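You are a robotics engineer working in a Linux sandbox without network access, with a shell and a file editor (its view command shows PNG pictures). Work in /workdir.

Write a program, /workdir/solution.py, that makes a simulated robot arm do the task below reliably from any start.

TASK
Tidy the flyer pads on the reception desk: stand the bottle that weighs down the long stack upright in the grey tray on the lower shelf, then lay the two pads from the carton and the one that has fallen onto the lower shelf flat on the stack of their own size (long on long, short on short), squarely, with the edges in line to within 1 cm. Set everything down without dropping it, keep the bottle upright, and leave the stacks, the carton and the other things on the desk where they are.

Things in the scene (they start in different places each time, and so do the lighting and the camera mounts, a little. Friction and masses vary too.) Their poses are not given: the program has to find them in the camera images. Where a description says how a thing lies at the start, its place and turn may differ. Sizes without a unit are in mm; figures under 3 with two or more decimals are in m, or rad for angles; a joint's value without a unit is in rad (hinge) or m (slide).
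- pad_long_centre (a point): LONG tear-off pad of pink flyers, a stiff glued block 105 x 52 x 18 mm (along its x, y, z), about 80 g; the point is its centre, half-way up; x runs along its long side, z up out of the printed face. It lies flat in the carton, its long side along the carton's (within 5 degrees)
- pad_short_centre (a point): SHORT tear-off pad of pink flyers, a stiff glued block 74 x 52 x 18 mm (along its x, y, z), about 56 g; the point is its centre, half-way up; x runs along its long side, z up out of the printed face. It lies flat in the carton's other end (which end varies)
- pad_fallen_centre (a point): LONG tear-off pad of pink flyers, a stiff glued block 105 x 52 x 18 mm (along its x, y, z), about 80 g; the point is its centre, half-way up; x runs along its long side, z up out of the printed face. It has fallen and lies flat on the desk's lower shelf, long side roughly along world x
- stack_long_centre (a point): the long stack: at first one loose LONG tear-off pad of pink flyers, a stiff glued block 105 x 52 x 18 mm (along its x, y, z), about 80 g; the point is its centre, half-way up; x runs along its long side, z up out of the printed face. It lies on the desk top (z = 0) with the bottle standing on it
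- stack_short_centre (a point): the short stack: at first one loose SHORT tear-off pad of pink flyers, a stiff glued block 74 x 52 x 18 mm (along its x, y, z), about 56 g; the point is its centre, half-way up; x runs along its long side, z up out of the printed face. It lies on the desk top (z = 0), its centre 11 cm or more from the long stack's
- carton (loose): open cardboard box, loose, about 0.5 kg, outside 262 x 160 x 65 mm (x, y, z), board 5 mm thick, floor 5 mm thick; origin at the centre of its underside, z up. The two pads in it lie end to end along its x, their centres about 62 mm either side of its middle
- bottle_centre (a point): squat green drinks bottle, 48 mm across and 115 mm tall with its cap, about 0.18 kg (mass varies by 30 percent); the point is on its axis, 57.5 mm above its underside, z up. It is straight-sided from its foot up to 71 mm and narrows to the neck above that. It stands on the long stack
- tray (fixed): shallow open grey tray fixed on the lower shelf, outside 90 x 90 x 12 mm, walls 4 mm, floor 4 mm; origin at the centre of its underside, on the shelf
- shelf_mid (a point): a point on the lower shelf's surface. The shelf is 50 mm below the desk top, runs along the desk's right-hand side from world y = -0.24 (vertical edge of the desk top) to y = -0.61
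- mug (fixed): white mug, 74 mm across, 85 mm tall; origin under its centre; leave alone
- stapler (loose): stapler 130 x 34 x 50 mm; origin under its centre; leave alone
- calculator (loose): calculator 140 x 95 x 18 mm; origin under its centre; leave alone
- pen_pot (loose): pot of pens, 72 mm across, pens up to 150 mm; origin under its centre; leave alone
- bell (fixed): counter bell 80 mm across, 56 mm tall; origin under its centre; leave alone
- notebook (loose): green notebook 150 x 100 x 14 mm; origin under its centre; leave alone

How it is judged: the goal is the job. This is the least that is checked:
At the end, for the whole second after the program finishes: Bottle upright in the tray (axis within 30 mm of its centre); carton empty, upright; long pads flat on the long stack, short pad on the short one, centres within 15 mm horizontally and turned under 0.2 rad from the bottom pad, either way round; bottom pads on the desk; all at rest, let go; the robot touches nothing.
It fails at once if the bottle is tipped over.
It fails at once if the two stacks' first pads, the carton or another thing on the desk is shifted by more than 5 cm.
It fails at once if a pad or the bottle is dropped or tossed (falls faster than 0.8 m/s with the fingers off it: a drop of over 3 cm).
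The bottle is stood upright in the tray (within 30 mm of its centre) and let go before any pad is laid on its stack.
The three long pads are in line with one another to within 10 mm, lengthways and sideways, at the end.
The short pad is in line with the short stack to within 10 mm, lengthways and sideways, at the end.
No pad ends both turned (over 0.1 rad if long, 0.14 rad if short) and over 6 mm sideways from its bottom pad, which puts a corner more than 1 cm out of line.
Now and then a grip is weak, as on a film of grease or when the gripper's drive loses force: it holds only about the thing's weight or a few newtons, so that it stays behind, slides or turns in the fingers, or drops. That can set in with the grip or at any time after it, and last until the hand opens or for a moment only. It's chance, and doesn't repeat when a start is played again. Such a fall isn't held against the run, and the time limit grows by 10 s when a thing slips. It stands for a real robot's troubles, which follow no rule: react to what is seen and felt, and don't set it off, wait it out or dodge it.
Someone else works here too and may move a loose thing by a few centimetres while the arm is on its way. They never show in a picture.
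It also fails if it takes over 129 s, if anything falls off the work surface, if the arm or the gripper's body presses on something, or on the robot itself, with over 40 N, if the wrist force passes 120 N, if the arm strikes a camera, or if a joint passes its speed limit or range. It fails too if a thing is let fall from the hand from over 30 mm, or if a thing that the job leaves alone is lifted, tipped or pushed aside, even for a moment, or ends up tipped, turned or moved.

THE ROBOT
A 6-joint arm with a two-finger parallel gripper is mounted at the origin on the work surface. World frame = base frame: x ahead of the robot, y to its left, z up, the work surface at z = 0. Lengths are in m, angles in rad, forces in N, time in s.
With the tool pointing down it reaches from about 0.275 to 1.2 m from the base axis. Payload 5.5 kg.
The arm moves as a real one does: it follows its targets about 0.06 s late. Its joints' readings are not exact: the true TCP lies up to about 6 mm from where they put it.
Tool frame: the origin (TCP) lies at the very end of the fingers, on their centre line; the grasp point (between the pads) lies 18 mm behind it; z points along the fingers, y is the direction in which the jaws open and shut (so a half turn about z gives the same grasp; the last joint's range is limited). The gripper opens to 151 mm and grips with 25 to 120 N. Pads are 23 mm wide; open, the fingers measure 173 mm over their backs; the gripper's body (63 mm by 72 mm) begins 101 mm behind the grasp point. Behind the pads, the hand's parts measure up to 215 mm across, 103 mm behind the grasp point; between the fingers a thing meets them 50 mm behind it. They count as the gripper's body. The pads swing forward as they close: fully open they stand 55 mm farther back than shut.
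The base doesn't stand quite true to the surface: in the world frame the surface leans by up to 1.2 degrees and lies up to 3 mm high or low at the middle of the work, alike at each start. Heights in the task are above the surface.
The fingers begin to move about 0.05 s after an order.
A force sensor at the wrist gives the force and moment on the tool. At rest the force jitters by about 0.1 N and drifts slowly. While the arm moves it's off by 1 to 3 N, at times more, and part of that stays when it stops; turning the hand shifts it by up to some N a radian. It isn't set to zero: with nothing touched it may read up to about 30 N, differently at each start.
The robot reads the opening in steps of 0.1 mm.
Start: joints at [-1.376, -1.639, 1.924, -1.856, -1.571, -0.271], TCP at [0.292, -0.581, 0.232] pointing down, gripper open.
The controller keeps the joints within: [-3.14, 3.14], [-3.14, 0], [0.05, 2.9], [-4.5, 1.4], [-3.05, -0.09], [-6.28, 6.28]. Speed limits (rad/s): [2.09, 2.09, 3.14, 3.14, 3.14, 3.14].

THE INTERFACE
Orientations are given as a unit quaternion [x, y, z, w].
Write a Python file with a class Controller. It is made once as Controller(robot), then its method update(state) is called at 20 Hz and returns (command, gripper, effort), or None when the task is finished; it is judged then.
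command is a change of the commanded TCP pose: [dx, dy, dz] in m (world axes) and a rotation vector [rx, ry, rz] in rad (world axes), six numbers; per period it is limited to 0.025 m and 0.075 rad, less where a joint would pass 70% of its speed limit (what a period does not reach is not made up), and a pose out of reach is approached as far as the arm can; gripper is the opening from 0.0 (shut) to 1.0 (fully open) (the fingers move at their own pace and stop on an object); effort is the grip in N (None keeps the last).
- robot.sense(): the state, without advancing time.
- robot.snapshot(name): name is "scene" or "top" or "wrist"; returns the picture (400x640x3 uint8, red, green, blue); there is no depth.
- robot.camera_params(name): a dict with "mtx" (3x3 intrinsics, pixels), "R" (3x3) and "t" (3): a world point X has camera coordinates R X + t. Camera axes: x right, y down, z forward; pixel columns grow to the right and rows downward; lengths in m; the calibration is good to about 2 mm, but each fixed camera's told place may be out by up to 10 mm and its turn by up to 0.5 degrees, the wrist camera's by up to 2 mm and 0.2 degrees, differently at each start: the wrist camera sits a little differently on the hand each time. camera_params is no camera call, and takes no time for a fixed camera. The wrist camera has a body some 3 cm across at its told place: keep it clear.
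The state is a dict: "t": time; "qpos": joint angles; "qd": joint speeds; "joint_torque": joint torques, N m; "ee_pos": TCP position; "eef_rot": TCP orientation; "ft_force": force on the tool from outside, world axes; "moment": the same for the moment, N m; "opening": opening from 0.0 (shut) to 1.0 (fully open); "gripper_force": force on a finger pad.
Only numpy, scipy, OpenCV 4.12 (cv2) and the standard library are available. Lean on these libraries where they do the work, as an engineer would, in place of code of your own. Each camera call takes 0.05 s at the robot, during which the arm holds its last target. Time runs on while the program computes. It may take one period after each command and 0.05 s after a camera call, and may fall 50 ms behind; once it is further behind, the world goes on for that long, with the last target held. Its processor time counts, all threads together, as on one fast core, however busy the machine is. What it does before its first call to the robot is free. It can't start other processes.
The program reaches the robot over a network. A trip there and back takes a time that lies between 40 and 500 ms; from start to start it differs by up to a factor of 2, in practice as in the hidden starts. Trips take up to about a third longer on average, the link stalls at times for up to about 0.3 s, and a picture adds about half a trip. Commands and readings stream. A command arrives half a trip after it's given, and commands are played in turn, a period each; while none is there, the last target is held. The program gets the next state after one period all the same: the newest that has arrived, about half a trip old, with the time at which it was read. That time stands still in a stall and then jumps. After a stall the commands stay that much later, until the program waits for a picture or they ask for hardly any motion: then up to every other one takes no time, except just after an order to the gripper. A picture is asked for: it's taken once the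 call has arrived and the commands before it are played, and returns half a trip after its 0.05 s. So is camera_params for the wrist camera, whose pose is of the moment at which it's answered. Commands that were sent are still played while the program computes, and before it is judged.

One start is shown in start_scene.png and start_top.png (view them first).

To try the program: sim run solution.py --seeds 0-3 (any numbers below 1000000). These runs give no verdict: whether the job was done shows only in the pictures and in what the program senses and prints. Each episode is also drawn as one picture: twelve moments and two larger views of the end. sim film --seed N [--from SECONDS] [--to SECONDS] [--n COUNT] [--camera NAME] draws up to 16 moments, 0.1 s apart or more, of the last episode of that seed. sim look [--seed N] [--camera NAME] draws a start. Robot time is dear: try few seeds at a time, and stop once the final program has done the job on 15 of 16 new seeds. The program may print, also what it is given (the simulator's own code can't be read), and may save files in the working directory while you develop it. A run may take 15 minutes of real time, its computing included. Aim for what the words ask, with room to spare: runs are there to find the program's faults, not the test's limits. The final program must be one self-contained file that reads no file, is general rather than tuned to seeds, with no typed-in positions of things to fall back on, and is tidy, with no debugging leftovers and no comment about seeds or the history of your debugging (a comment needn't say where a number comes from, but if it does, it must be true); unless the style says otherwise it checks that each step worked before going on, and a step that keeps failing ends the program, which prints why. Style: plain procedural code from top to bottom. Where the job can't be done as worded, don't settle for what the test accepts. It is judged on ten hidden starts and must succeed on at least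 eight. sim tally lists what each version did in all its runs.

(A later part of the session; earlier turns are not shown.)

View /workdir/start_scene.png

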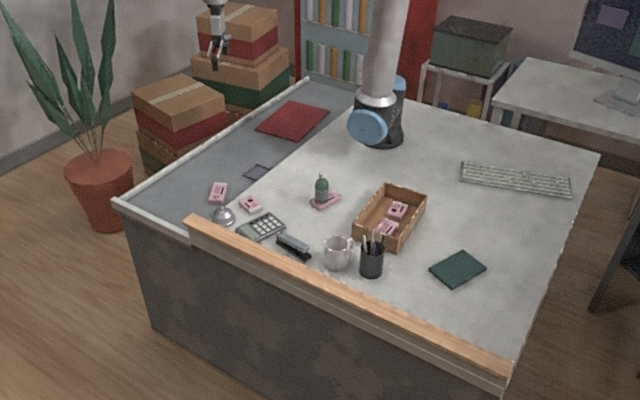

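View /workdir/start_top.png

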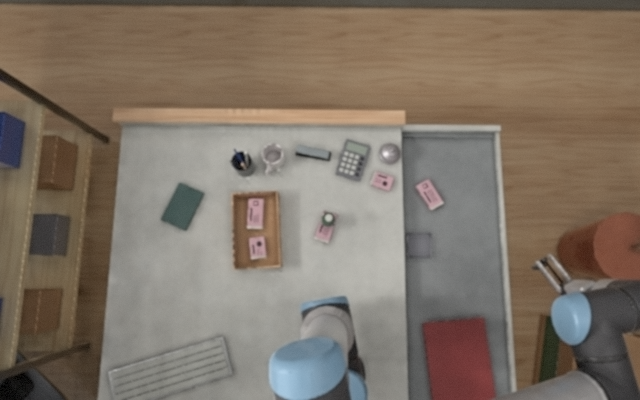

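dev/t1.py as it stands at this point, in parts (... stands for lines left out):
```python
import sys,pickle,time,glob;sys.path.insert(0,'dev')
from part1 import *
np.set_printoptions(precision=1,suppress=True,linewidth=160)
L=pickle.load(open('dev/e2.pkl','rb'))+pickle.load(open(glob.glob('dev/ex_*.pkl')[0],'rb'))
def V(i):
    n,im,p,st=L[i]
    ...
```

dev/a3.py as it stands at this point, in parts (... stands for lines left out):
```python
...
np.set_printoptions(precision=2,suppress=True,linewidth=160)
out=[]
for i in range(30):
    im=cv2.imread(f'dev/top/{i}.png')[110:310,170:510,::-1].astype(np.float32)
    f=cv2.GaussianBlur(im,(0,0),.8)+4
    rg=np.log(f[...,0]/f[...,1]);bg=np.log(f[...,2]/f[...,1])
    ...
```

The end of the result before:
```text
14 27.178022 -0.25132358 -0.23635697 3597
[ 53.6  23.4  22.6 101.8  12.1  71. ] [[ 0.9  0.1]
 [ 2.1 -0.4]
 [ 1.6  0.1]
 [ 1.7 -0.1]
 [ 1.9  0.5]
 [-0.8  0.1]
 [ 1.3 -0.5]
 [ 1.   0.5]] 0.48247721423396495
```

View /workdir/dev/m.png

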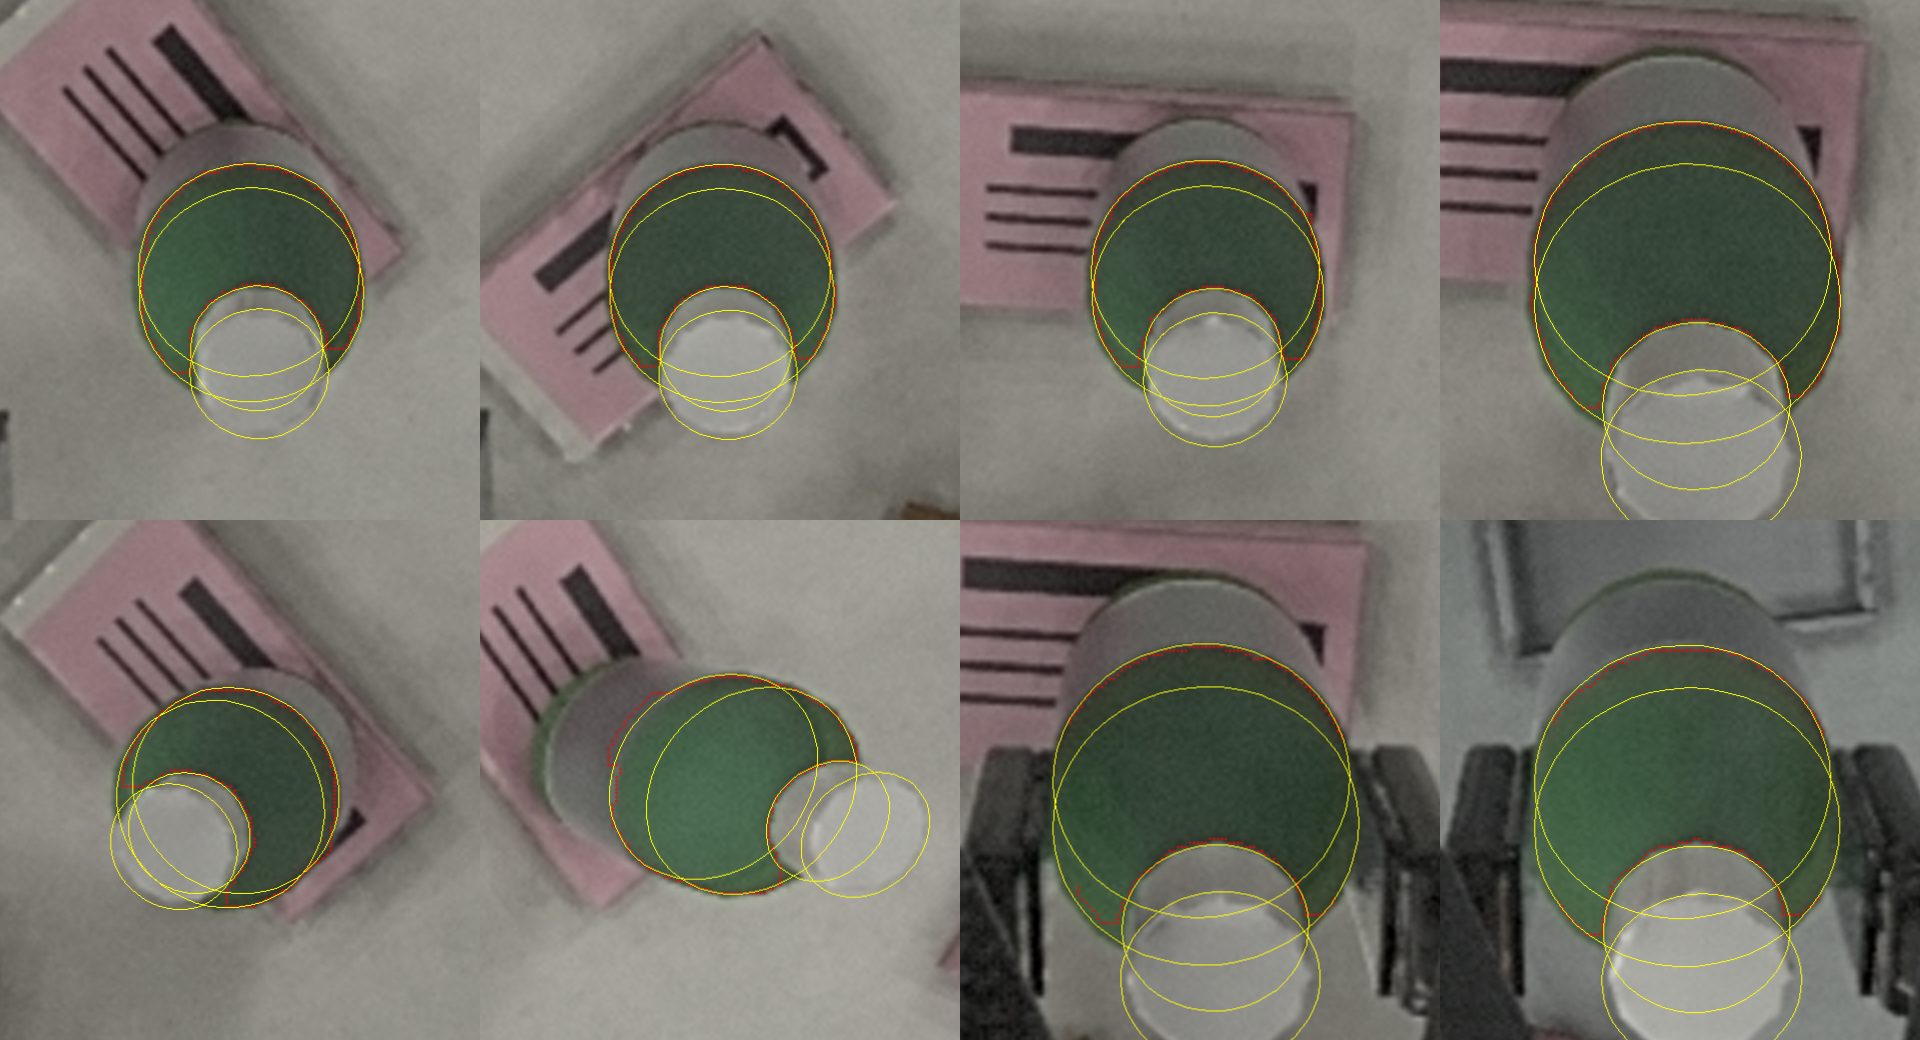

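```bash
cd /workdir; python3 - <<'E'
s=open('dev/part1.py').read()
def rep(a,b):
    global s
    assert s.count(a)==1,a
    s=s.replace(a,b)
rep("((0.050, 0.024), (0.071, 0.024), (0.100, 0.010))","((0.0535, 0.0234), (0.071, 0.023), (0.100, 0.010))")
rep("((0.101, 0.011), (0.115, 0.011))","((0.1015, 0.012), (0.115, 0.012))")
rep("BOTTLE_RADIUS, BOTTLE_HEIGHT = 0.024, 0.115\n","BOTTLE_RADIUS, BOTTLE_HEIGHT = 0.024, 0.115\nMUG_HEIGHT, PENS_HEIGHT = 0.085, 0.150\n")
rep("FINGER_PARTS = ((0.0, 0.040, 0.011, 0.012), (0.040, 0.060, 0.019, 0.013), (0.060, 0.120, 0.032, 0.021))\n",
'''FINGER_PARTS = ((0.0, 0.011, 0.012), (0.040, 0.019, 0.013), (0.060, 0.032, 0.021))

# How the job is done.
GRIP_FORCE = 35.0
SQUEEZE = 0.012          # the fingers are ordered this much narrower than what they hold
JAW_GAP = 0.006          # room between each finger and a pad before gripping and after letting go
TIP_HEIGHT = 0.007       # fingertips above the underside of a pad
BOTTLE_GRIP = 0.053      # TCP above the bottle's foot: on the straight part, the cap clear of the hand
BOTTLE_OPENING = 0.080
HEADROOM = 0.020         # over the things passed on the way
OVERVIEW_HEIGHT = 0.22
CREEP_LEAD = 0.0012      # contact is stiff and news of it comes late: never order more than this ahead
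TOUCH_FORCE, BUMP_FORCE = 5.0, 20.0
IN_LINE, SQUARE = 0.004, 0.05    # a pad farther off or more turned than this is laid again
TRIES = 4
PERIOD = 0.05
''')
rep("its parts are given as (from, to) behind the fingertip,\n# thickness outside the gripping face and half width.","its parts are given as (start behind the fingertip,\n# thickness outside the gripping face, half width).")
rep("red=red, blue=blue,\n","red=red, blue=blue,\n                  image=image,\n")
# lazily refined pads
a=s.index("    found, tried = [], []");b=s.index("# ---------------------------------------------------------------- finding the other")
s=s[:a]+'''    found, tried = [], []
    for _, guess in sorted(peaks, key=lambda peak: -peak[0]):
        if any(np.linalg.norm(guess.pos - face.pos) < 0.04 for face in found) or any(
                np.linalg.norm(guess.pos - old.pos) < 0.008 and (guess.rot * old.rot.inv()).magnitude() < 0.3
                for old in tried):
            continue
        tried.append(guess)
        face = fit_pad(view, kind, guess, free)
        if face.score > 0.87 and face.seen > 0.3:
            found.append(face)
            yield face
        if len(tried) - len(found) == 2:
            return


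'''+s[b:]
rep('''"""The pads of one kind whose faces lie near a frame's xy plane, within some radius of its origin."""''','''"""Yield, best match first, the pads of a kind that lie near a frame's xy plane and origin."""''')
rep("stiffness * change]","stiffness * restraint * change]")
rep("        wanted = detail(paper.astype(float))\n","        wanted = detail(paper.astype(float))\n        restraint = np.array([1, 1, 1, 1, 1, 1] if weight.mean() > 0.7 else [1, 1, 1, 200, 200, 1])\n")
rep('''    """Refine a pad's pose by matching its print. The result has a score and the share of the face seen."""''','''    """Refine a pad's pose by matching its print. The result has a score and the share of the face seen.

    The tilt of a pad that is much hidden can't be told, and stays as guessed.
    """''')
rep('''        green = (greenness > np.median(greenness[patch]) / 2) & (cv2.dilate(patch.view(np.uint8), None) > 0)
''','''        inner, outer = (grow(patch.view(np.uint8), None, iterations=3) > 0 for grow in (cv2.erode, cv2.dilate))
        green = inner | outer & (shade < 1.35 * np.median(shade[patch]))
''')
rep("    greenness = -view.red - 0.5 * view.blue\n","    greenness = -view.red - 0.5 * view.blue\n    shade = cv2.GaussianBlur(view.image[..., 0].astype(np.float32), (0, 0), 0.6)\n")
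rep("return np.r_[distance * 1000 + 0.3, 2 * change / np.r_[slack, slack[-1]]]","return np.r_[np.arcsinh(distance * 1000 + 0.3), 2 * change / np.r_[slack, slack[-1]]]")
rep('start, loss="soft_l1", x_scale','start, x_scale')
rep("np.percentile(np.abs(result.fun[:-5]), 80)","np.percentile(np.abs(np.sinh(result.fun[:-5])), 75)")
open('dev/part1.py','w').write(s)
E
cat > dev/part2.py <<'E'


def survey_from_above(view):
    """A rough plan of the desk from the top camera."""
    strong_red = cv2.dilate((view.red > 0.4).view(np.uint8), np.ones((7, 7))) > 0
    pink = cv2.morphologyEx((view.pink & ~strong_red).view(np.uint8), cv2.MORPH_OPEN, np.ones((3, 3)))
    on_shelf, in_carton, on_desk = [], [], []
    for centre, _, patch in blobs(pink, 20):
        spot = on_level(view, centre, PAD_HEIGHT)
        if not (spot[0] > 0 and 0.275 < np.linalg.norm(spot[:2]) < 0.95 and spot[1] > SHELF_Y[0]):
            continue
        inner, outer = (cv2.dilate(patch.view(np.uint8), None, iterations=n) > 0 for n in (3, 6))
        if spot[1] < SHELF_Y[1]:
            group, level = on_shelf, SHELF_Z
        elif view.brown[outer & ~inner].mean() > 0.45:
            group, level = in_carton, CARTON_BOARD
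        else:
            group, level = on_desk, 0
        points = np.array([on_level(view, pixel, level + PAD_HEIGHT) for pixel in np.argwhere(patch)[:, ::-1]])
        x, y = np.linalg.eigh(np.cov(points[:, :2].T))[1][:, 1]
        group.append(pose(points.mean(axis=0), about_z(np.arctan2(y, x))))
    if not on_shelf or len(in_carton) < 2 or len(on_desk) < 2:
        return None
    x, y, _ = in_carton[0].pos - in_carton[1].pos
    carton = pose((in_carton[0].pos + in_carton[1].pos) * [0.5, 0.5, 0], about_z(np.arctan2(y, x)))
    ends = max(product(on_desk, on_desk), key=lambda pair: flat_distance(pair[0].pos, pair[1].pos))
    return Record(loose=[Record(name="the fallen pad", kind="long", face=on_shelf[0]),
                         Record(name="the carton's long pad", kind="long", face=in_carton[0]),
                         Record(name="the carton's short pad", kind="short", face=in_carton[1])],
                  stack_spots=[end.pos for end in ends], carton=fit_carton(view, carton),
                  pen_pot=find_pen_pot(view, carton.pos), stacks={}, bottle=None, tray=None, heights=[])


def find_pen_pot(view, near):
    """The pen pot is the darkest spot that isn't green, and the only thing taller than the mug."""
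    step, half = 0.004, 0.32
    plane = pose(near + 0.06 * UP)
    darkness = rectify(view, np.exp(-view.light) * (view.red > -0.08), plane, half, step)
    x, y = plane.pos[:2, None, None] - half + np.indices(darkness.shape)[::-1] * step
    reach = np.hypot(x, y)
    column, row = cv2.minMaxLoc(cv2.GaussianBlur(darkness, (0, 0), 5) * ((reach > 0.4) & (y > SHELF_Y[1])))[3]
    return np.array([x[row, column], y[row, column], 0])


# ---------------------------------------------------------------- what is known of the desk

def all_pads(desk):
    return desk.loose + [pad for stack in desk.stacks.values() for pad in stack]


def note_height(desk, face, nominal):
    desk.heights.append((face.pos[0], face.pos[1], face.pos[2] - nominal))


def surface_error(desk, point):
    """How much higher than stated the furniture stands here: a plane through the pads measured so far."""
    samples = np.array(desk.heights)
    rows = np.c_[np.ones(len(samples)), samples[:, :2] - point[:2]]
    prior = np.diag([0.1, 0.12, 0.12])
    return np.linalg.lstsq(np.vstack([rows, prior]), np.r_[samples[:, 2], 0, 0, 0], rcond=None)[0][0]


def floor_under(point):
    return SHELF_Z if point[1] < SHELF_Y[1] else 0.0


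def clear_height(desk, start, end):
    """The height that clears everything along a straight way."""
    tall = [(desk.pen_pot, PENS_HEIGHT)]
    if desk.bottle:
        tall.append((desk.bottle.pos, desk.bottle.pos[2] + BOTTLE_HEIGHT))
    way = np.linspace(start[:2], end[:2], 30)
    passed = [top for spot, top in tall if np.linalg.norm(way - spot[:2], axis=1).min() < 0.14]
    return max(passed + [MUG_HEIGHT]) + HEADROOM


def obstacles(desk, pad):
    """What the fingers must miss when they take a pad, as boxes (frame of the top's centre, half sizes)."""
    x, y, z = np.array(CARTON_SIZE) / [2, 2, 1]
    board = CARTON_BOARD / 2
    boxes = [(pose([pad.face.pos[0], SHELF_Y[1] + 1, 0]), (1, 1)),
             (desk.tray, (TRAY_SIDE / 2,) * 2),
             (pose(desk.bottle.pos + BOTTLE_HEIGHT * UP), (BOTTLE_RADIUS,) * 2)]
    for side in (-1, 1):
        boxes.append((compose(desk.carton, pose([side * (x - board), 0, z])), (board, y)))
        boxes.append((compose(desk.carton, pose([0, side * (y - board), z])), (x, board)))
    boxes += [(other.face, (PAD_LENGTH[other.kind] / 2, PAD_WIDTH / 2)) for other in all_pads(desk) if other is not pad]
    return [(frame, half) for frame, half in boxes if frame.pos[2] > pad.face.pos[2] - PAD_HEIGHT + 0.006]


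def clearance(hand, opening, boxes):
    """The least distance between the fingers and some boxes; negative if they overlap."""
    points = [(x, side * (opening / 2 + y), -tip_setback(opening) - start)
              for start, thickness, half_width in FINGER_PARTS for side in (-1, 1)
              for x in np.linspace(-half_width, half_width, 7) for y in np.linspace(0, thickness, 7)]
    points = hand.pos + hand.rot.apply(points)
    least = 1.0
    for frame, half in boxes:
        local = frame.rot.inv().apply(points - frame.pos)
        least = min(least, np.c_[np.abs(local[:, :2]) - half, local[:, 2]].max(axis=1).min())
    return least


def levelled(frame, limit=0.07):
    """The frame set level if its tilt is no more than measuring gives for a thing that stands flat."""
    return pose(frame.pos, about_z(yaw_of(frame.rot))) if tilt_of(frame.rot) < limit else frame


def either_way(rot, yaw):
    """Of a rotation and its half turn about its own z, the one nearer a yaw and within the wrist's range."""
    both = [rot, rot * about_z(np.pi)]
    return min(both, key=lambda one: abs(yaw_of(one) - yaw) + 10 * (abs(yaw_of(one)) > 2.4))


def plan_grasp(desk, pad, yaw):
    """The grasp with room for the fingers: across the middle if it can be, else off it, else by the ends."""
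    face, boxes = levelled(pad.face), obstacles(desk, pad)
    options = []
    for turn, width, length, handicap in ((0, PAD_WIDTH, PAD_LENGTH[pad.kind], 0),
                                          (np.pi / 2, PAD_LENGTH[pad.kind], PAD_WIDTH, 0.008)):
        frame = pose(face.pos, face.rot * about_z(turn))
        rot = either_way(frame.rot * POINT_DOWN, yaw)
        for along, aside in product(np.array([0, -0.12, 0.12, -0.24, 0.24]) * length, (0, -0.002, 0.002)):
            depth = TIP_HEIGHT - PAD_HEIGHT - tip_setback(width)
            hand = pose(compose(frame, pose([along, aside, depth])).pos, rot)
            room = clearance(hand, width + 2 * JAW_GAP, boxes)
            merit = min(room, 0.005) - 0.15 * abs(along) - 0.5 * abs(aside) - handicap
            options.append(Record(hand=hand, width=width, room=room, merit=merit))
            if merit == 0.005:
                return options[-1]
    return max(options, key=lambda option: option.merit)


def placing_pose(held, goal, outline):
    """The hand's pose that brings a held thing to a level goal, with the hand leaning no more than is safe.

    held: the thing in the tool frame; outline: a function giving its outermost points for a pose.
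    """
    rot = goal.rot * held.rot.inv()
    upright = about_z(yaw_of(rot)) * POINT_DOWN
    lean = (rot * upright.inv()).as_rotvec()
    angle = np.linalg.norm(lean)
    if angle < 0.07:
        return pose(goal.pos - upright.apply(held.pos), upright)
    rot = Rotation.from_rotvec(lean * min(1, 0.45 / angle)) * upright
    hand = pose(goal.pos - rot.apply(held.pos), rot)
    return raised(hand, outline(goal)[:, 2].min() - outline(compose(hand, held))[:, 2].min())


def raised(frame, height):
    return pose(frame.pos + height * UP, frame.rot)


def pointing_down(point, z, yaw):
    return pose([point[0], point[1], z], about_z(yaw) * POINT_DOWN)


def sight_pad(view, desk, pad, planes, radius):
    """Look for a pad near some planes and update its pose, taking care not to mistake another for it."""
    others = [other.face for other in all_pads(desk) if other is not pad and other.kind == pad.kind]
    for plane in planes:
        for face in find_pads(view, pad.kind, plane, radius, view.free):
            if not any(flat_distance(face.pos, other.pos) < 0.02 and face.pos[2] < other.pos[2] + PAD_HEIGHT / 2
                       for other in others):
                pad.face = face
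                return True
    return False


def sight_held_pad(view, pad, held):
    """The pad's pose in the tool frame, allowing for its having slid or turned in the fingers."""
    expected = compose(view.tool, held)
    for pitch in (0, 0.35, -0.35, 0.7, -0.7, 1.05, -1.05):
        swing = Rotation.from_rotvec(view.tool.rot.apply([0, pitch, 0]))
        for face in find_pads(view, pad.kind, pose(expected.pos, swing * expected.rot), 0.025, view.free, [0]):
            if np.linalg.norm(face.pos - view.tool.pos) < 0.045 and face.pos[2] > view.tool.pos[2] - 0.015:
                return compose(inverse(view.tool), face)
    return None


def stray_pink(view, pads):
    """The pink patches that the given (kind, face) pairs don't account for."""
    pink = view.pink & view.free
    for kind, face in pads:
        pink &= ~silhouette(view, pad_corners(kind, face), 8)
    return blobs(cv2.morphologyEx(pink.view(np.uint8), cv2.MORPH_OPEN, np.ones((5, 5))), 150)


# ---------------------------------------------------------------- moving

def opening_of(arm):
    return arm.state["opening"] * FULL_OPENING


def has_lost_hold(arm):
    return arm.hold is not None and opening_of(arm) < arm.hold - SQUEEZE * 0.6


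def command(arm, target):
    """One period, at the end of which the commanded pose is the target."""
    step = np.r_[target.pos - arm.target.pos, (target.rot * arm.target.rot.inv()).as_rotvec()]
    arm.target = target
    yield step, np.clip(arm.jaws / FULL_OPENING, 0, 1), GRIP_FORCE


def wait(arm, periods):
    for _ in range(periods):
        yield from command(arm, arm.target)


def move(arm, goal):
    """A smooth straight move. Returns None, or why it stopped short: "lost" or, going down, "bump"."""
    start, force = arm.target, arm.state["ft_force"]
    speed, acceleration = (0.38, 1.6) if arm.hold is None else (0.3, 1.1)
    shift = goal.pos - start.pos
    turn = yaw_of(goal.rot) - yaw_of(start.rot)
    lean = (about_z(-turn) * goal.rot * start.rot.inv()).as_rotvec()
    distance, angle = np.linalg.norm(shift), abs(turn) + np.linalg.norm(lean)
    duration = max(1.5 * distance / speed, np.sqrt(6 * distance / acceleration), 1.2 * angle, np.sqrt(angle))
    for u in np.linspace(0, 1, int(np.ceil(duration / PERIOD)) + 1)[1:]:
        u = u * u * (3 - 2 * u)
        yield from command(arm, pose(start.pos + u * shift,
                                     about_z(u * turn) * Rotation.from_rotvec(u * lean) * start.rot))
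        if has_lost_hold(arm):
            return "lost"
        if shift[2] < -0.005 and arm.state["ft_force"][2] - force[2] > BUMP_FORCE:
            yield from command(arm, raised(arm.target, 0.02))
            return "bump"
    return None


def travel(arm, desk, goal, hang=0.0):
    """Go up, across and down, with what hangs below the TCP clear of everything on the way."""
    here = arm.target
    if flat_distance(here.pos, goal.pos) < 0.008 and (goal.rot * here.rot.inv()).magnitude() < 0.15:
        return (yield from move(arm, goal))
    height = clear_height(desk, here.pos, goal.pos) + hang
    for leg in (raised(here, max(0, height - here.pos[2])), raised(goal, max(0, height - goal.pos[2])), goal):
        trouble = yield from move(arm, leg)
        if trouble:
            return trouble
    return None


def creep(arm, z, free_force):
    """Feel the way down to a height. Returns None, "touch" or "lost"."""
    for _ in range(240):
        seen = arm.state["ee_pos"][2]
        if has_lost_hold(arm):
            return "lost"
        if arm.state["ft_force"][2] - free_force[2] > TOUCH_FORCE:
            yield from command(arm, raised(arm.target, seen - arm.target.pos[2]))
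            return "touch"
        if seen < z + 0.0004:
            return None
        here = arm.target.pos[2]
        yield from command(arm, raised(arm.target, min(0, max(z, seen - CREEP_LEAD, here - 0.0003) - here)))
    raise JobFailed("the arm doesn't follow its way down")


def look(arm):
    """Come to rest and take a wrist picture."""
    yield from wait(arm, 3)
    for _ in range(TRIES):
        image = arm.robot.snapshot("wrist")
        arm.state = arm.robot.sense()
        if np.abs(arm.state["qd"]).max() < 0.02:
            break
        yield from wait(arm, 2)
    arm.target = tool_pose(arm.state)
    view = make_view(image, arm.mtx, compose(arm.target, arm.camera))
    view.tool, view.force = arm.target, arm.state["ft_force"]
    view.free = ~hand_mask(view, view.tool, opening_of(arm))
    return view


def grip(arm, width):
    """Close on a thing of known width. Returns whether it is held firmly."""
    arm.jaws = width - SQUEEZE
    firm = 0
    for _ in range(40):
        yield from wait(arm, 1)
        firm = firm + 1 if arm.state["gripper_force"] > 0.7 * GRIP_FORCE else 0
        if firm == 2 or opening_of(arm) < arm.jaws + 0.002:
            break
    if firm == 2 and abs(opening_of(arm) - width) < 0.006:
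        arm.hold = width
    return arm.hold is not None


def let_go(arm, opening):
    arm.jaws, arm.hold = opening, None
    for _ in range(60):
        yield from wait(arm, 1)
        if opening_of(arm) > opening - 0.006:
            return
    raise JobFailed("the fingers don't open")


def tool_pose(state):
    return pose(state["ee_pos"], Rotation.from_quat(state["eef_rot"]))


def camera_pose(params):
    rot = Rotation.from_matrix(np.transpose(params["R"]))
    return pose(-rot.apply(params["t"]), rot)


def say(arm, message):
    print(f"{arm.state['t']:6.1f} s  {message}")


# ---------------------------------------------------------------- the first look round

def survey_shelf(arm, desk):
    """Find the tray, and measure the shelf's height on the fallen pad."""
    fallen = desk.loose[0]
    x = np.mean([pad.face.pos[0] for pad in desk.loose])
    for y in (SHELF_Y[1] - 0.135, SHELF_Y[0] + 0.135, SHELF_Y[1] - 0.08):
        yield from move(arm, pointing_down([x, y], OVERVIEW_HEIGHT, -np.pi / 2))
        view = yield from look(arm)
        if sight_pad(view, desk, fallen, [fallen.face], 0.04):
            note_height(desk, fallen.face, SHELF_Z + PAD_HEIGHT)
        desk.tray = find_tray(view, np.array([x, y, SHELF_Z + TRAY_HEIGHT]), 0.3)
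        if desk.tray:
            return
    raise JobFailed("the tray is not to be seen on the shelf")


def survey_stacks(arm, desk):
    """Find the bottle and the two stacks, with the wide side of the picture along the line between them."""
    x, y, _ = desk.stack_spots[1] - desk.stack_spots[0]
    middle = np.mean(desk.stack_spots, axis=0)
    rot = either_way(about_z(np.arctan2(y, x) + np.pi / 2) * POINT_DOWN, -0.3)
    for back in (0.03, 0.07, -0.01):
        yield from move(arm, pointing_down(middle - rot.apply([back, 0, 0]), OVERVIEW_HEIGHT, yaw_of(rot)))
        view = yield from look(arm)
        desk.bottle = fit_bottle(view, pose(middle), (1, 1, 0.003, 0.005))
        if not desk.bottle:
            continue
        free = view.free & ~silhouette(view, bottle_outline(desk.bottle), 4)
        spot = max(desk.stack_spots, key=lambda spot: flat_distance(spot, desk.bottle.pos))
        short = next(find_pads(view, "short", pose(spot), 0.06, free), None)
        long = next(find_pads(view, "long", pose(desk.bottle.pos), 0.05, free), None)
        if short:
            desk.stacks = {"short": [Record(kind="short", face=short)],
                           "long": [Record(kind="long", face=long or pose(desk.bottle.pos))]}
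            for face in filter(None, (short, long)):
                note_height(desk, face, PAD_HEIGHT)
            desk.bottle.pos[2] = PAD_HEIGHT + surface_error(desk, desk.bottle.pos)
            return
    raise JobFailed("the bottle and the stacks are not to be seen on the desk")


# ---------------------------------------------------------------- the bottle

def sight_standing_bottle(view, desk):
    """Update the pose of the bottle, which stands on the long stack, in the tray, or on the furniture."""
    foot = fit_bottle(view, pose(desk.bottle.pos), (1, 1, 0.05, 0.1))
    if not foot or tilt_of(foot.rot) > 0.25:
        return False
    if flat_distance(foot.pos, desk.tray.pos) < TRAY_SIDE / 2:
        level = SHELF_Z + TRAY_BOARD
    elif any(flat_distance(foot.pos, pad.face.pos) < PAD_LENGTH[pad.kind] / 2 for pad in all_pads(desk)):
        level = floor_under(foot.pos) + PAD_HEIGHT
    else:
        level = floor_under(foot.pos)
    guess = pose([foot.pos[0], foot.pos[1], level + surface_error(desk, foot.pos)])
    foot = fit_bottle(view, guess, (1, 1, 0.0002, 0.002))
    if foot:
        desk.bottle = pose(foot.pos)
    return foot is not None


def sight_held_bottle(view, held):
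    """The bottle's pose in the tool frame; it can slide down and swing between the fingers."""
    foot = fit_bottle(view, compose(view.tool, held), (0.001, 0.001, 0.02, 0.2))
    return foot and compose(inverse(view.tool), foot)


def pick_up_bottle(arm, desk):
    """Grip the bottle and lift it a little. Returns its pose in the tool frame, or None if it isn't held well."""
    arm.jaws = BOTTLE_OPENING
    for height in (BOTTLE_HEIGHT + HEADROOM, BOTTLE_GRIP):
        for _ in range(TRIES):
            aim = desk.bottle.pos
            if height > BOTTLE_HEIGHT:
                yield from travel(arm, desk, pointing_down(aim, aim[2] + height, 0))
            else:
                yield from move(arm, pointing_down(aim, arm.target.pos[2], 0))
                if (yield from move(arm, pointing_down(aim, aim[2] + height, 0))):
                    return None
            if not sight_standing_bottle((yield from look(arm)), desk):
                yield from move(arm, pointing_down(aim, OVERVIEW_HEIGHT, 0))
                if not sight_standing_bottle((yield from look(arm)), desk):
                    raise JobFailed("the bottle is not to be seen standing upright")
                return None
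            if flat_distance(desk.bottle.pos, aim) < 0.012:
                break
            say(arm, "the bottle has moved")
            if height < BOTTLE_HEIGHT:
                return None
    hand = pointing_down(desk.bottle.pos, desk.bottle.pos[2] + BOTTLE_GRIP, 0)
    yield from move(arm, hand)
    held = compose(inverse(hand), desk.bottle)
    if (yield from grip(arm, 2 * BOTTLE_RADIUS)) and not (yield from move(arm, raised(hand, 0.012))):
        view = yield from look(arm)
        seen = sight_held_bottle(view, held)
        if seen and not has_lost_hold(arm):
            if abs(seen.pos[2] - held.pos[2]) < 0.006 and tilt_of(seen.rot) < 0.1:
                return Record(pos=held.pos, rot=held.rot, as_seen=seen)
            yield from creep(arm, hand.pos[2], view.force)
    yield from let_go(arm, BOTTLE_OPENING)
    return None


def stand_bottle_in_tray(arm, desk, held):
    """Carry the held bottle to the tray and set it down. Returns None, or what went wrong."""
    floor = SHELF_Z + TRAY_BOARD + surface_error(desk, desk.tray.pos)
    desk.bottle = None
    viewpoint = pointing_down(desk.tray.pos - [0.035, 0, 0], floor + 0.04 + BOTTLE_GRIP, 0)
    trouble = yield from travel(arm, desk, viewpoint, hang=BOTTLE_GRIP)
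    if trouble:
        return trouble
    view = yield from look(arm)
    seen = sight_held_bottle(view, held.as_seen)
    if has_lost_hold(arm) or not seen:
        return "lost"
    slip = compose(seen, inverse(held.as_seen))
    if np.linalg.norm(seen.pos - held.as_seen.pos) > 0.003:
        say(arm, "the bottle has slipped in the fingers")
        held = compose(slip, held)
    view.free &= ~silhouette(view, bottle_outline(compose(view.tool, held)), 3)
    rim = np.r_[desk.tray.pos[:2], floor - TRAY_BOARD + TRAY_HEIGHT]
    desk.tray = find_tray(view, rim, 0.07) or desk.tray
    hand = placing_pose(held, pose(np.r_[desk.tray.pos[:2], floor]), bottle_outline)
    trouble = ((yield from move(arm, raised(hand, 0.02))) or (yield from move(arm, raised(hand, 0.006)))
               or (yield from creep(arm, hand.pos[2] - 0.012, view.force)))
    return None if trouble == "touch" else trouble


def move_bottle(arm, desk):
    for _ in range(TRIES + 1):
        held = yield from pick_up_bottle(arm, desk)
        if not held:
            say(arm, "no good hold of the bottle")
            continue
        trouble = yield from stand_bottle_in_tray(arm, desk, held)
        spot = arm.state["ee_pos"]
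        desk.bottle = pose([spot[0], spot[1], floor_under(spot)])
        if trouble:
            say(arm, f"trouble with the bottle: {trouble}")
        if trouble == "bump":
            yield from look(arm)
            yield from creep(arm, arm.target.pos[2] - 0.03, arm.state["ft_force"])
        yield from let_go(arm, BOTTLE_OPENING)
        top = desk.bottle.pos[2] + BOTTLE_HEIGHT + HEADROOM
        yield from move(arm, raised(arm.target, max(0.01, top - arm.target.pos[2])))
        if sight_standing_bottle((yield from look(arm)), desk):
            off = np.abs(compose(inverse(desk.tray), desk.bottle).pos[:2]).max()
            if off < TRAY_SIDE / 2 - TRAY_BOARD - BOTTLE_RADIUS:
                say(arm, f"the bottle stands in the tray, {off * 1000:.0f} mm off its centre")
                return
    raise JobFailed("the bottle could not be stood in the tray")


# ---------------------------------------------------------------- the pads

def search_for_pad(arm, desk, pad):
    """Find a pad that isn't where it was, from higher up; it may lie aslant on something."""
    arm.jaws = FULL_OPENING
    spot = pad.face.pos
    yield from move(arm, raised(arm.target, max(0, clear_height(desk, spot, spot) - arm.target.pos[2])))
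    start = yaw_of(arm.target.rot)
    for yaw in (start, start - np.copysign(np.pi / 2, start)):
        yield from travel(arm, desk, pointing_down(spot, floor_under(spot) + 0.18, yaw))
        view = yield from look(arm)
        known = [(other.kind, other.face) for other in all_pads(desk) if other is not pad]
        for centre, _, _ in stray_pink(view, known)[:3]:
            point = on_level(view, centre, floor_under(on_level(view, centre, 0)) + 0.03)
            slants = [(0, 0, 0), (0.4, 0, 0), (-0.4, 0, 0), (0, 0.4, 0), (0, -0.4, 0)]
            if sight_pad(view, desk, pad, [pose(point, Rotation.from_rotvec(s)) for s in slants], 0.045):
                return
    raise JobFailed(f"{pad.name} is not to be seen lying face up")


def pick_up_pad(arm, desk, pad):
    """Grip a pad. Returns its pose in the tool frame, or None if the grip isn't firm."""
    yaw = yaw_of(either_way(desk.stacks[pad.kind][-1].face.rot * POINT_DOWN, 0))
    grasp, poised = plan_grasp(desk, pad, yaw), False
    for _ in range(2 * TRIES):
        arm.jaws = grasp.width + 2 * JAW_GAP
        aim = raised(grasp.hand, PAD_HEIGHT)
        if not poised:
            aim = pointing_down(aim.pos, clear_height(desk, aim.pos, aim.pos), yaw_of(aim.rot))
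        yield from travel(arm, desk, aim)
        view = yield from look(arm)
        before = pad.face
        if not sight_pad(view, desk, pad, [before], 0.06):
            yield from search_for_pad(arm, desk, pad)
            grasp, poised = plan_grasp(desk, pad, yaw), False
            continue
        if not poised and flat_distance(pad.face.pos, desk.carton.pos) < 0.22:
            desk.carton = fit_carton(view, desk.carton)
        grasp = plan_grasp(desk, pad, yaw_of(aim.rot))
        if grasp.room < -0.006:
            raise JobFailed(f"there is no room for the fingers beside {pad.name}")
        if not poised:
            poised = True
        elif flat_distance(grasp.hand.pos, aim.pos) < 0.005 and (grasp.hand.rot * aim.rot.inv()).magnitude() < 0.1:
            break
        else:
            say(arm, f"{pad.name} has moved")
            poised = False
    else:
        raise JobFailed(f"the hand could not be lined up with {pad.name}")
    if (yield from move(arm, grasp.hand)):
        return None
    if (yield from grip(arm, grasp.width)):
        return compose(inverse(grasp.hand), pad.face)
    yield from let_go(arm, grasp.width + 2 * JAW_GAP)
    return None


def sight_stack(view, stack, held_pad):
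    """Update the poses of a stack's pads from the top one, seen past the held pad."""
    top = stack[-1]
    free = view.free & ~silhouette(view, pad_corners(top.kind, held_pad), 3)
    face = next(find_pads(view, top.kind, top.face, 0.06, free), None)
    if not face or abs(face.pos[2] - top.face.pos[2]) > 0.015:
        return False
    for depth, pad in enumerate(reversed(stack)):
        pad.face = pose(face.pos - depth * PAD_HEIGHT * UP, about_z(yaw_of(face.rot)))
    return True


def lay_on_stack(arm, desk, pad, held):
    """Carry the held pad to its stack and set it down. Returns None, or what went wrong."""
    stack = desk.stacks[pad.kind]

    def outline(face):
        return pad_corners(pad.kind, face)

    def placing(yaw):
        goals = [raised(pose(stack[-1].face.pos, about_z(yaw_of(stack[-1].face.rot) + flip)), PAD_HEIGHT)
                 for flip in (0, np.pi)]
        return min((placing_pose(held, goal, outline) for goal in goals), key=lambda hand: abs(yaw_of(hand.rot) - yaw))

    hand, checked = placing(0), False
    for attempt in range(TRIES):
        # The held pad hides what is under it, so the stack is measured from a little way back.
        corners = outline(held)
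        hang, back = corners[:, 2].max(), 0.03 + corners[:, 0].max()
        spot = hand.pos - about_z(yaw_of(hand.rot)).apply([back, 0, 0])
        height = clear_height(desk, spot, hand.pos) + hang + (0.05 if attempt > 1 else 0)
        trouble = yield from travel(arm, desk, pointing_down(spot, height, yaw_of(hand.rot)), hang)
        if trouble:
            return trouble
        view = yield from look(arm)
        held = None if has_lost_hold(arm) else sight_held_pad(view, pad, held)
        if not held:
            return "lost"
        if not sight_stack(view, stack, compose(view.tool, held)):
            continue
        expected, hand = hand, placing(yaw_of(hand.rot))
        if stack[-1].seen < 0.7:
            continue
        # Poise with the fingertips just above where the pad's face will be, and check once more.
        poise = PAD_HEIGHT - TIP_HEIGHT + 0.003
        trouble = yield from travel(arm, desk, raised(hand, poise + 0.5 * hang), hang)
        if trouble:
            return trouble
        view = yield from look(arm)
        held = None if has_lost_hold(arm) else sight_held_pad(view, pad, held)
        if not held:
            return "lost"
        known = [(other.kind, other.face) for other in all_pads(desk) if other is not pad]
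        strays = stray_pink(view, known + [(pad.kind, compose(view.tool, held))])
        if checked or not any(flat_distance(on_level(view, centre, stack[-1].face.pos[2]), hand.pos) < 0.075
                              for centre, _, _ in strays):
            break
        say(arm, f"the {pad.kind} stack seems to have moved")
        checked = True
    else:
        raise JobFailed(f"the {pad.kind} stack is not to be seen")
    hand = placing(yaw_of(hand.rot))
    trouble = ((yield from move(arm, raised(hand, poise)))
               or (yield from creep(arm, hand.pos[2] + poise - 0.004, view.force))
               or (yield from move(arm, raised(hand, 0.004)))
               or (yield from creep(arm, hand.pos[2] - 0.004, view.force)))
    pad.face = compose(arm.target, held)
    return None if trouble == "touch" else trouble


def misalignment(pad, top):
    """How far a pad is from lying in line on another: lengthways, sideways, in height, and in turn."""
    offset = compose(inverse(top.face), pad.face)
    turn = (yaw_of(offset.rot) + np.pi / 2) % np.pi - np.pi / 2
    return offset.pos[0], offset.pos[1], offset.pos[2] - PAD_HEIGHT, turn


def stack_pad(arm, desk, pad):
    for _ in range(TRIES + 1):
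        held = yield from pick_up_pad(arm, desk, pad)
        if not held:
            say(arm, f"no good hold of {pad.name}")
            yield from move(arm, raised(arm.target, 0.03))
            continue
        width = arm.hold
        trouble = yield from lay_on_stack(arm, desk, pad, held)
        if trouble:
            say(arm, f"trouble with {pad.name}: {trouble}")
            spot = arm.state["ee_pos"]
            pad.face = pose([spot[0], spot[1], floor_under(spot) + PAD_HEIGHT], about_z(yaw_of(arm.target.rot)))
        if trouble and not has_lost_hold(arm):
            view = yield from look(arm)
            yield from creep(arm, pad.face.pos[2], view.force)
        yield from let_go(arm, width + 2 * JAW_GAP)
        if trouble:
            continue
        yield from move(arm, pointing_down(pad.face.pos, pad.face.pos[2] + 0.05, yaw_of(arm.target.rot)))
        if not sight_pad((yield from look(arm)), desk, pad, [levelled(pad.face, np.pi)], 0.04):
            continue
        along, across, height, turn = misalignment(pad, desk.stacks[pad.kind][-1])
        say(arm, f"{pad.name} lies {along * 1000:.1f} mm along, {across * 1000:.1f} mm across "
                 f"and {turn:.3f} rad turned from the one below")
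        if max(abs(along), abs(across)) < IN_LINE and abs(turn) < SQUARE and abs(height) < PAD_HEIGHT / 2:
            desk.loose.remove(pad)
            desk.stacks[pad.kind].append(pad)
            return
    raise JobFailed(f"{pad.name} could not be laid in line")


# ---------------------------------------------------------------- the job

def tidy_desk(arm):
    wrist, top = arm.robot.camera_params("wrist"), arm.robot.camera_params("top")
    arm.mtx, arm.camera = np.array(wrist["mtx"]), compose(inverse(arm.target), camera_pose(wrist))
    for _ in range(TRIES):
        desk = survey_from_above(make_view(arm.robot.snapshot("top"), np.array(top["mtx"]), camera_pose(top)))
        if desk:
            break
    else:
        raise JobFailed("the pads are not all to be seen from above")
    yield from survey_shelf(arm, desk)
    yield from survey_stacks(arm, desk)
    yield from move_bottle(arm, desk)
    for pad in list(desk.loose):
        yield from stack_pad(arm, desk, pad)
    yield from move(arm, raised(arm.target, 0.04))
    say(arm, "done")


class Controller:
    def __init__(self, robot):
        state = robot.sense()
        self.arm = Record(robot=robot, state=state, target=tool_pose(state), jaws=FULL_OPENING, hold=None)
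        self.job = tidy_desk(self.arm)

    def update(self, state):
        self.arm.state = state
        try:
            return next(self.job, None)
        except JobFailed as reason:
            say(self.arm, f"stopped: {reason}")
            return None
E
sed -i 's/        pad.face = pose(face.pos - depth \* PAD_HEIGHT \* UP, about_z(yaw_of(face.rot)))/&\n    top.seen = face.seen/' dev/part2.py
cat dev/part1.py dev/part2.py > solution.py
cat > dev/t4.py <<'E'
import sys,pickle,time,glob;sys.path.insert(0,'.')
from solution import *
np.set_printoptions(precision=3,suppress=True,linewidth=160)
p=pickle.load(open(glob.glob('dev/ex_*.pkl')[0],'rb'))[0][2]
out=[]
for i in range(30):
    im=cv2.imread(f'dev/top/{i}.png');v=make_view(im[...,::-1].copy(),p['mtx'],camera_pose(p));t=time.process_time()
    d=survey_from_above(v)
    if not d: print(i,'none');out.append(im[110:310,170:510]);continue
    print(i,[q.face.pos[:2] for q in d.loose],d.stack_spots[0][:2],d.stack_spots[1][:2],d.pen_pot[:2],round(time.process_time()-t,2))
    for q in d.loose: cv2.polylines(im,[cv2.convexHull(np.int32(project(v,pad_corners(q.kind,q.face))))],True,(0,255,0) if q.kind=='long' else (255,0,0))
    for s in d.stack_spots+[d.pen_pot+.06*UP]: cv2.circle(im,np.int32(project(v,s)),3,(0,255,255))
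    cv2.polylines(im,[cv2.convexHull(np.int32(project(v,box_corners(d.carton,(-.131,.131),(-.08,.08),[.065]))))],True,(0,0,255))
    out.append(im[110:310,170:510])
cv2.imwrite('dev/m.png',np.vstack([np.hstack(out[i:i+5]) for i in range(0,30,5)]))
E
OMP_NUM_THREADS=1 OPENBLAS_NUM_THREADS=1 python3 dev/t4.py
```

View /workdir/dev/m.png

```text
0 [array([ 0.38 , -0.319]), array([0.485, 0.154]), array([0.514, 0.273])] [ 0.536 -0.17 ] [0.624 0.013] [0.744 0.325] 0.1
1 [array([ 0.463, -0.401]), array([0.537, 0.205]), array([0.654, 0.233])] [0.585 0.036] [ 0.512 -0.055] [0.687 0.395] 0.08
2 [array([ 0.359, -0.378]), array([0.52, 0.32]), array([0.629, 0.265])] [ 0.542 -0.075] [0.428 0.063] [0.766 0.356] 0.07
3 [array([ 0.551, -0.44 ]), array([0.5  , 0.158]), array([0.573, 0.261])] [ 0.543 -0.016] [ 0.456 -0.169] [0.781 0.333] 0.09
4 [array([ 0.361, -0.399]), array([0.614, 0.282]), array([0.502, 0.33 ])] [ 0.63  -0.169] [0.507 0.104] [0.786 0.334] 0.06
5 [array([ 0.505, -0.364]), array([0.547, 0.195]), array([0.428, 0.228])] [0.471 0.039] [ 0.573 -0.123] [0.775 0.34 ] 0.06
6 [array([ 0.457, -0.379]), array([0.523, 0.233]), array([0.499, 0.356])] [ 0.557 -0.144] [ 0.434 -0.087] [0.715 0.39 ] 0.07
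7 [array([ 0.338, -0.39 ]), array([0.556, 0.214]), array([0.649, 0.289])] [ 0.535 -0.015] [ 0.64  -0.081] [0.806 0.336] 0.07
8 [array([ 0.345, -0.386]), array([0.429, 0.319]), array([0.547, 0.35 ])] [ 0.627 -0.169] [0.441 0.063] [0.76  0.375] 0.07
9 [array([ 0.482, -0.304]), array([0.429, 0.373]), array([0.5  , 0.473])] [0.481 0.07 ] [ 0.505 -0.165] [0.784 0.315] 0.08
10 [array([ 0.428, -0.336]), array([0.575, 0.3  ]), array([0.567, 0.422])] [ 0.519 -0.094] [0.598 0.096] [0.739 0.377] 0.09
11 [array([ 0.35 , -0.404]), array([0.476, 0.155]), array([0.596, 0.162])] [ 0.525 -0.114] [ 0.394 -0.08 ] [0.708 0.331] 0.11
12 [array([ 0.477, -0.426]), array([0.435, 0.245]), array([0.397, 0.363])] [ 0.496 -0.007] [ 0.402 -0.157] [0.736 0.396] 0.14
13 [array([ 0.559, -0.457]), array([0.424, 0.267]), array([0.487, 0.38 ])] [0.632 0.039] [ 0.58  -0.062] [0.776 0.319] 0.08
14 [array([ 0.434, -0.409]), array([0.617, 0.274]), array([0.625, 0.402])] [0.604 0.094] [ 0.552 -0.112] [0.817 0.314] 0.1
15 [array([ 0.514, -0.328]), array([0.665, 0.247]), array([0.555, 0.313])] [ 0.624 -0.195] [0.622 0.041] [0.786 0.356] 0.09
16 [array([ 0.616, -0.348]), array([0.448, 0.206]), array([0.501, 0.319])] [0.48  0.039] [ 0.572 -0.107] [0.746 0.359] 0.11
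17 [array([ 0.505, -0.414]), array([0.438, 0.418]), array([0.495, 0.307])] [ 0.466 -0.148] [ 0.565 -0.043] [0.467 0.474] 0.09
18 [array([ 0.51 , -0.342]), array([0.52 , 0.276]), array([0.552, 0.158])] [ 0.544 -0.063] [ 0.591 -0.161] [0.74  0.325] 0.12
19 [array([ 0.341, -0.408]), array([0.563, 0.327]), array([0.441, 0.324])] [0.535 0.155] [0.497 0.004] [0.77  0.366] 0.1
20 [array([ 0.488, -0.374]), array([0.546, 0.432]), array([0.591, 0.312])] [0.631 0.097] [ 0.466 -0.148] [0.752 0.372] 0.11
21 [array([ 0.478, -0.433]), array([0.544, 0.246]), array([0.449, 0.337])] [ 0.427 -0.165] [ 0.623 -0.018] [0.745 0.344] 0.09
22 [array([ 0.622, -0.371]), array([0.491, 0.409]), array([0.607, 0.362])] [0.508 0.004] [ 0.627 -0.187] [0.737 0.33 ] 0.13
23 [array([ 0.545, -0.31 ]), array([0.573, 0.245]), array([0.461, 0.189])] [ 0.555 -0.174] [0.492 0.01 ] [0.789 0.341] 0.07
24 [array([ 0.384, -0.319]), array([0.463, 0.321]), array([0.357, 0.39 ])] [0.419 0.05 ] [ 0.544 -0.112] [0.51  0.347] 0.09
25 [array([ 0.416, -0.398]), array([0.573, 0.21 ]), array([0.475, 0.276])] [ 0.576 -0.149] [ 0.549 -0.02 ] [0.8   0.363] 0.07
26 [array([ 0.54 , -0.336]), array([0.652, 0.317]), array([0.526, 0.323])] [ 0.454 -0.182] [0.49  0.127] [0.785 0.296] 0.09
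27 [array([ 0.56 , -0.408]), array([0.483, 0.308]), array([0.606, 0.345])] [0.536 0.024] [ 0.613 -0.158] [0.808 0.326] 0.1
28 [array([ 0.376, -0.437]), array([0.556, 0.301]), array([0.438, 0.331])] [ 0.417 -0.046] [0.469 0.133] [0.697 0.34 ] 0.07
29 [array([ 0.402, -0.436]), array([0.486, 0.291]), array([0.363, 0.282])] [ 0.597 -0.068] [0.394 0.064] [0.744 0.339] 0.06
```

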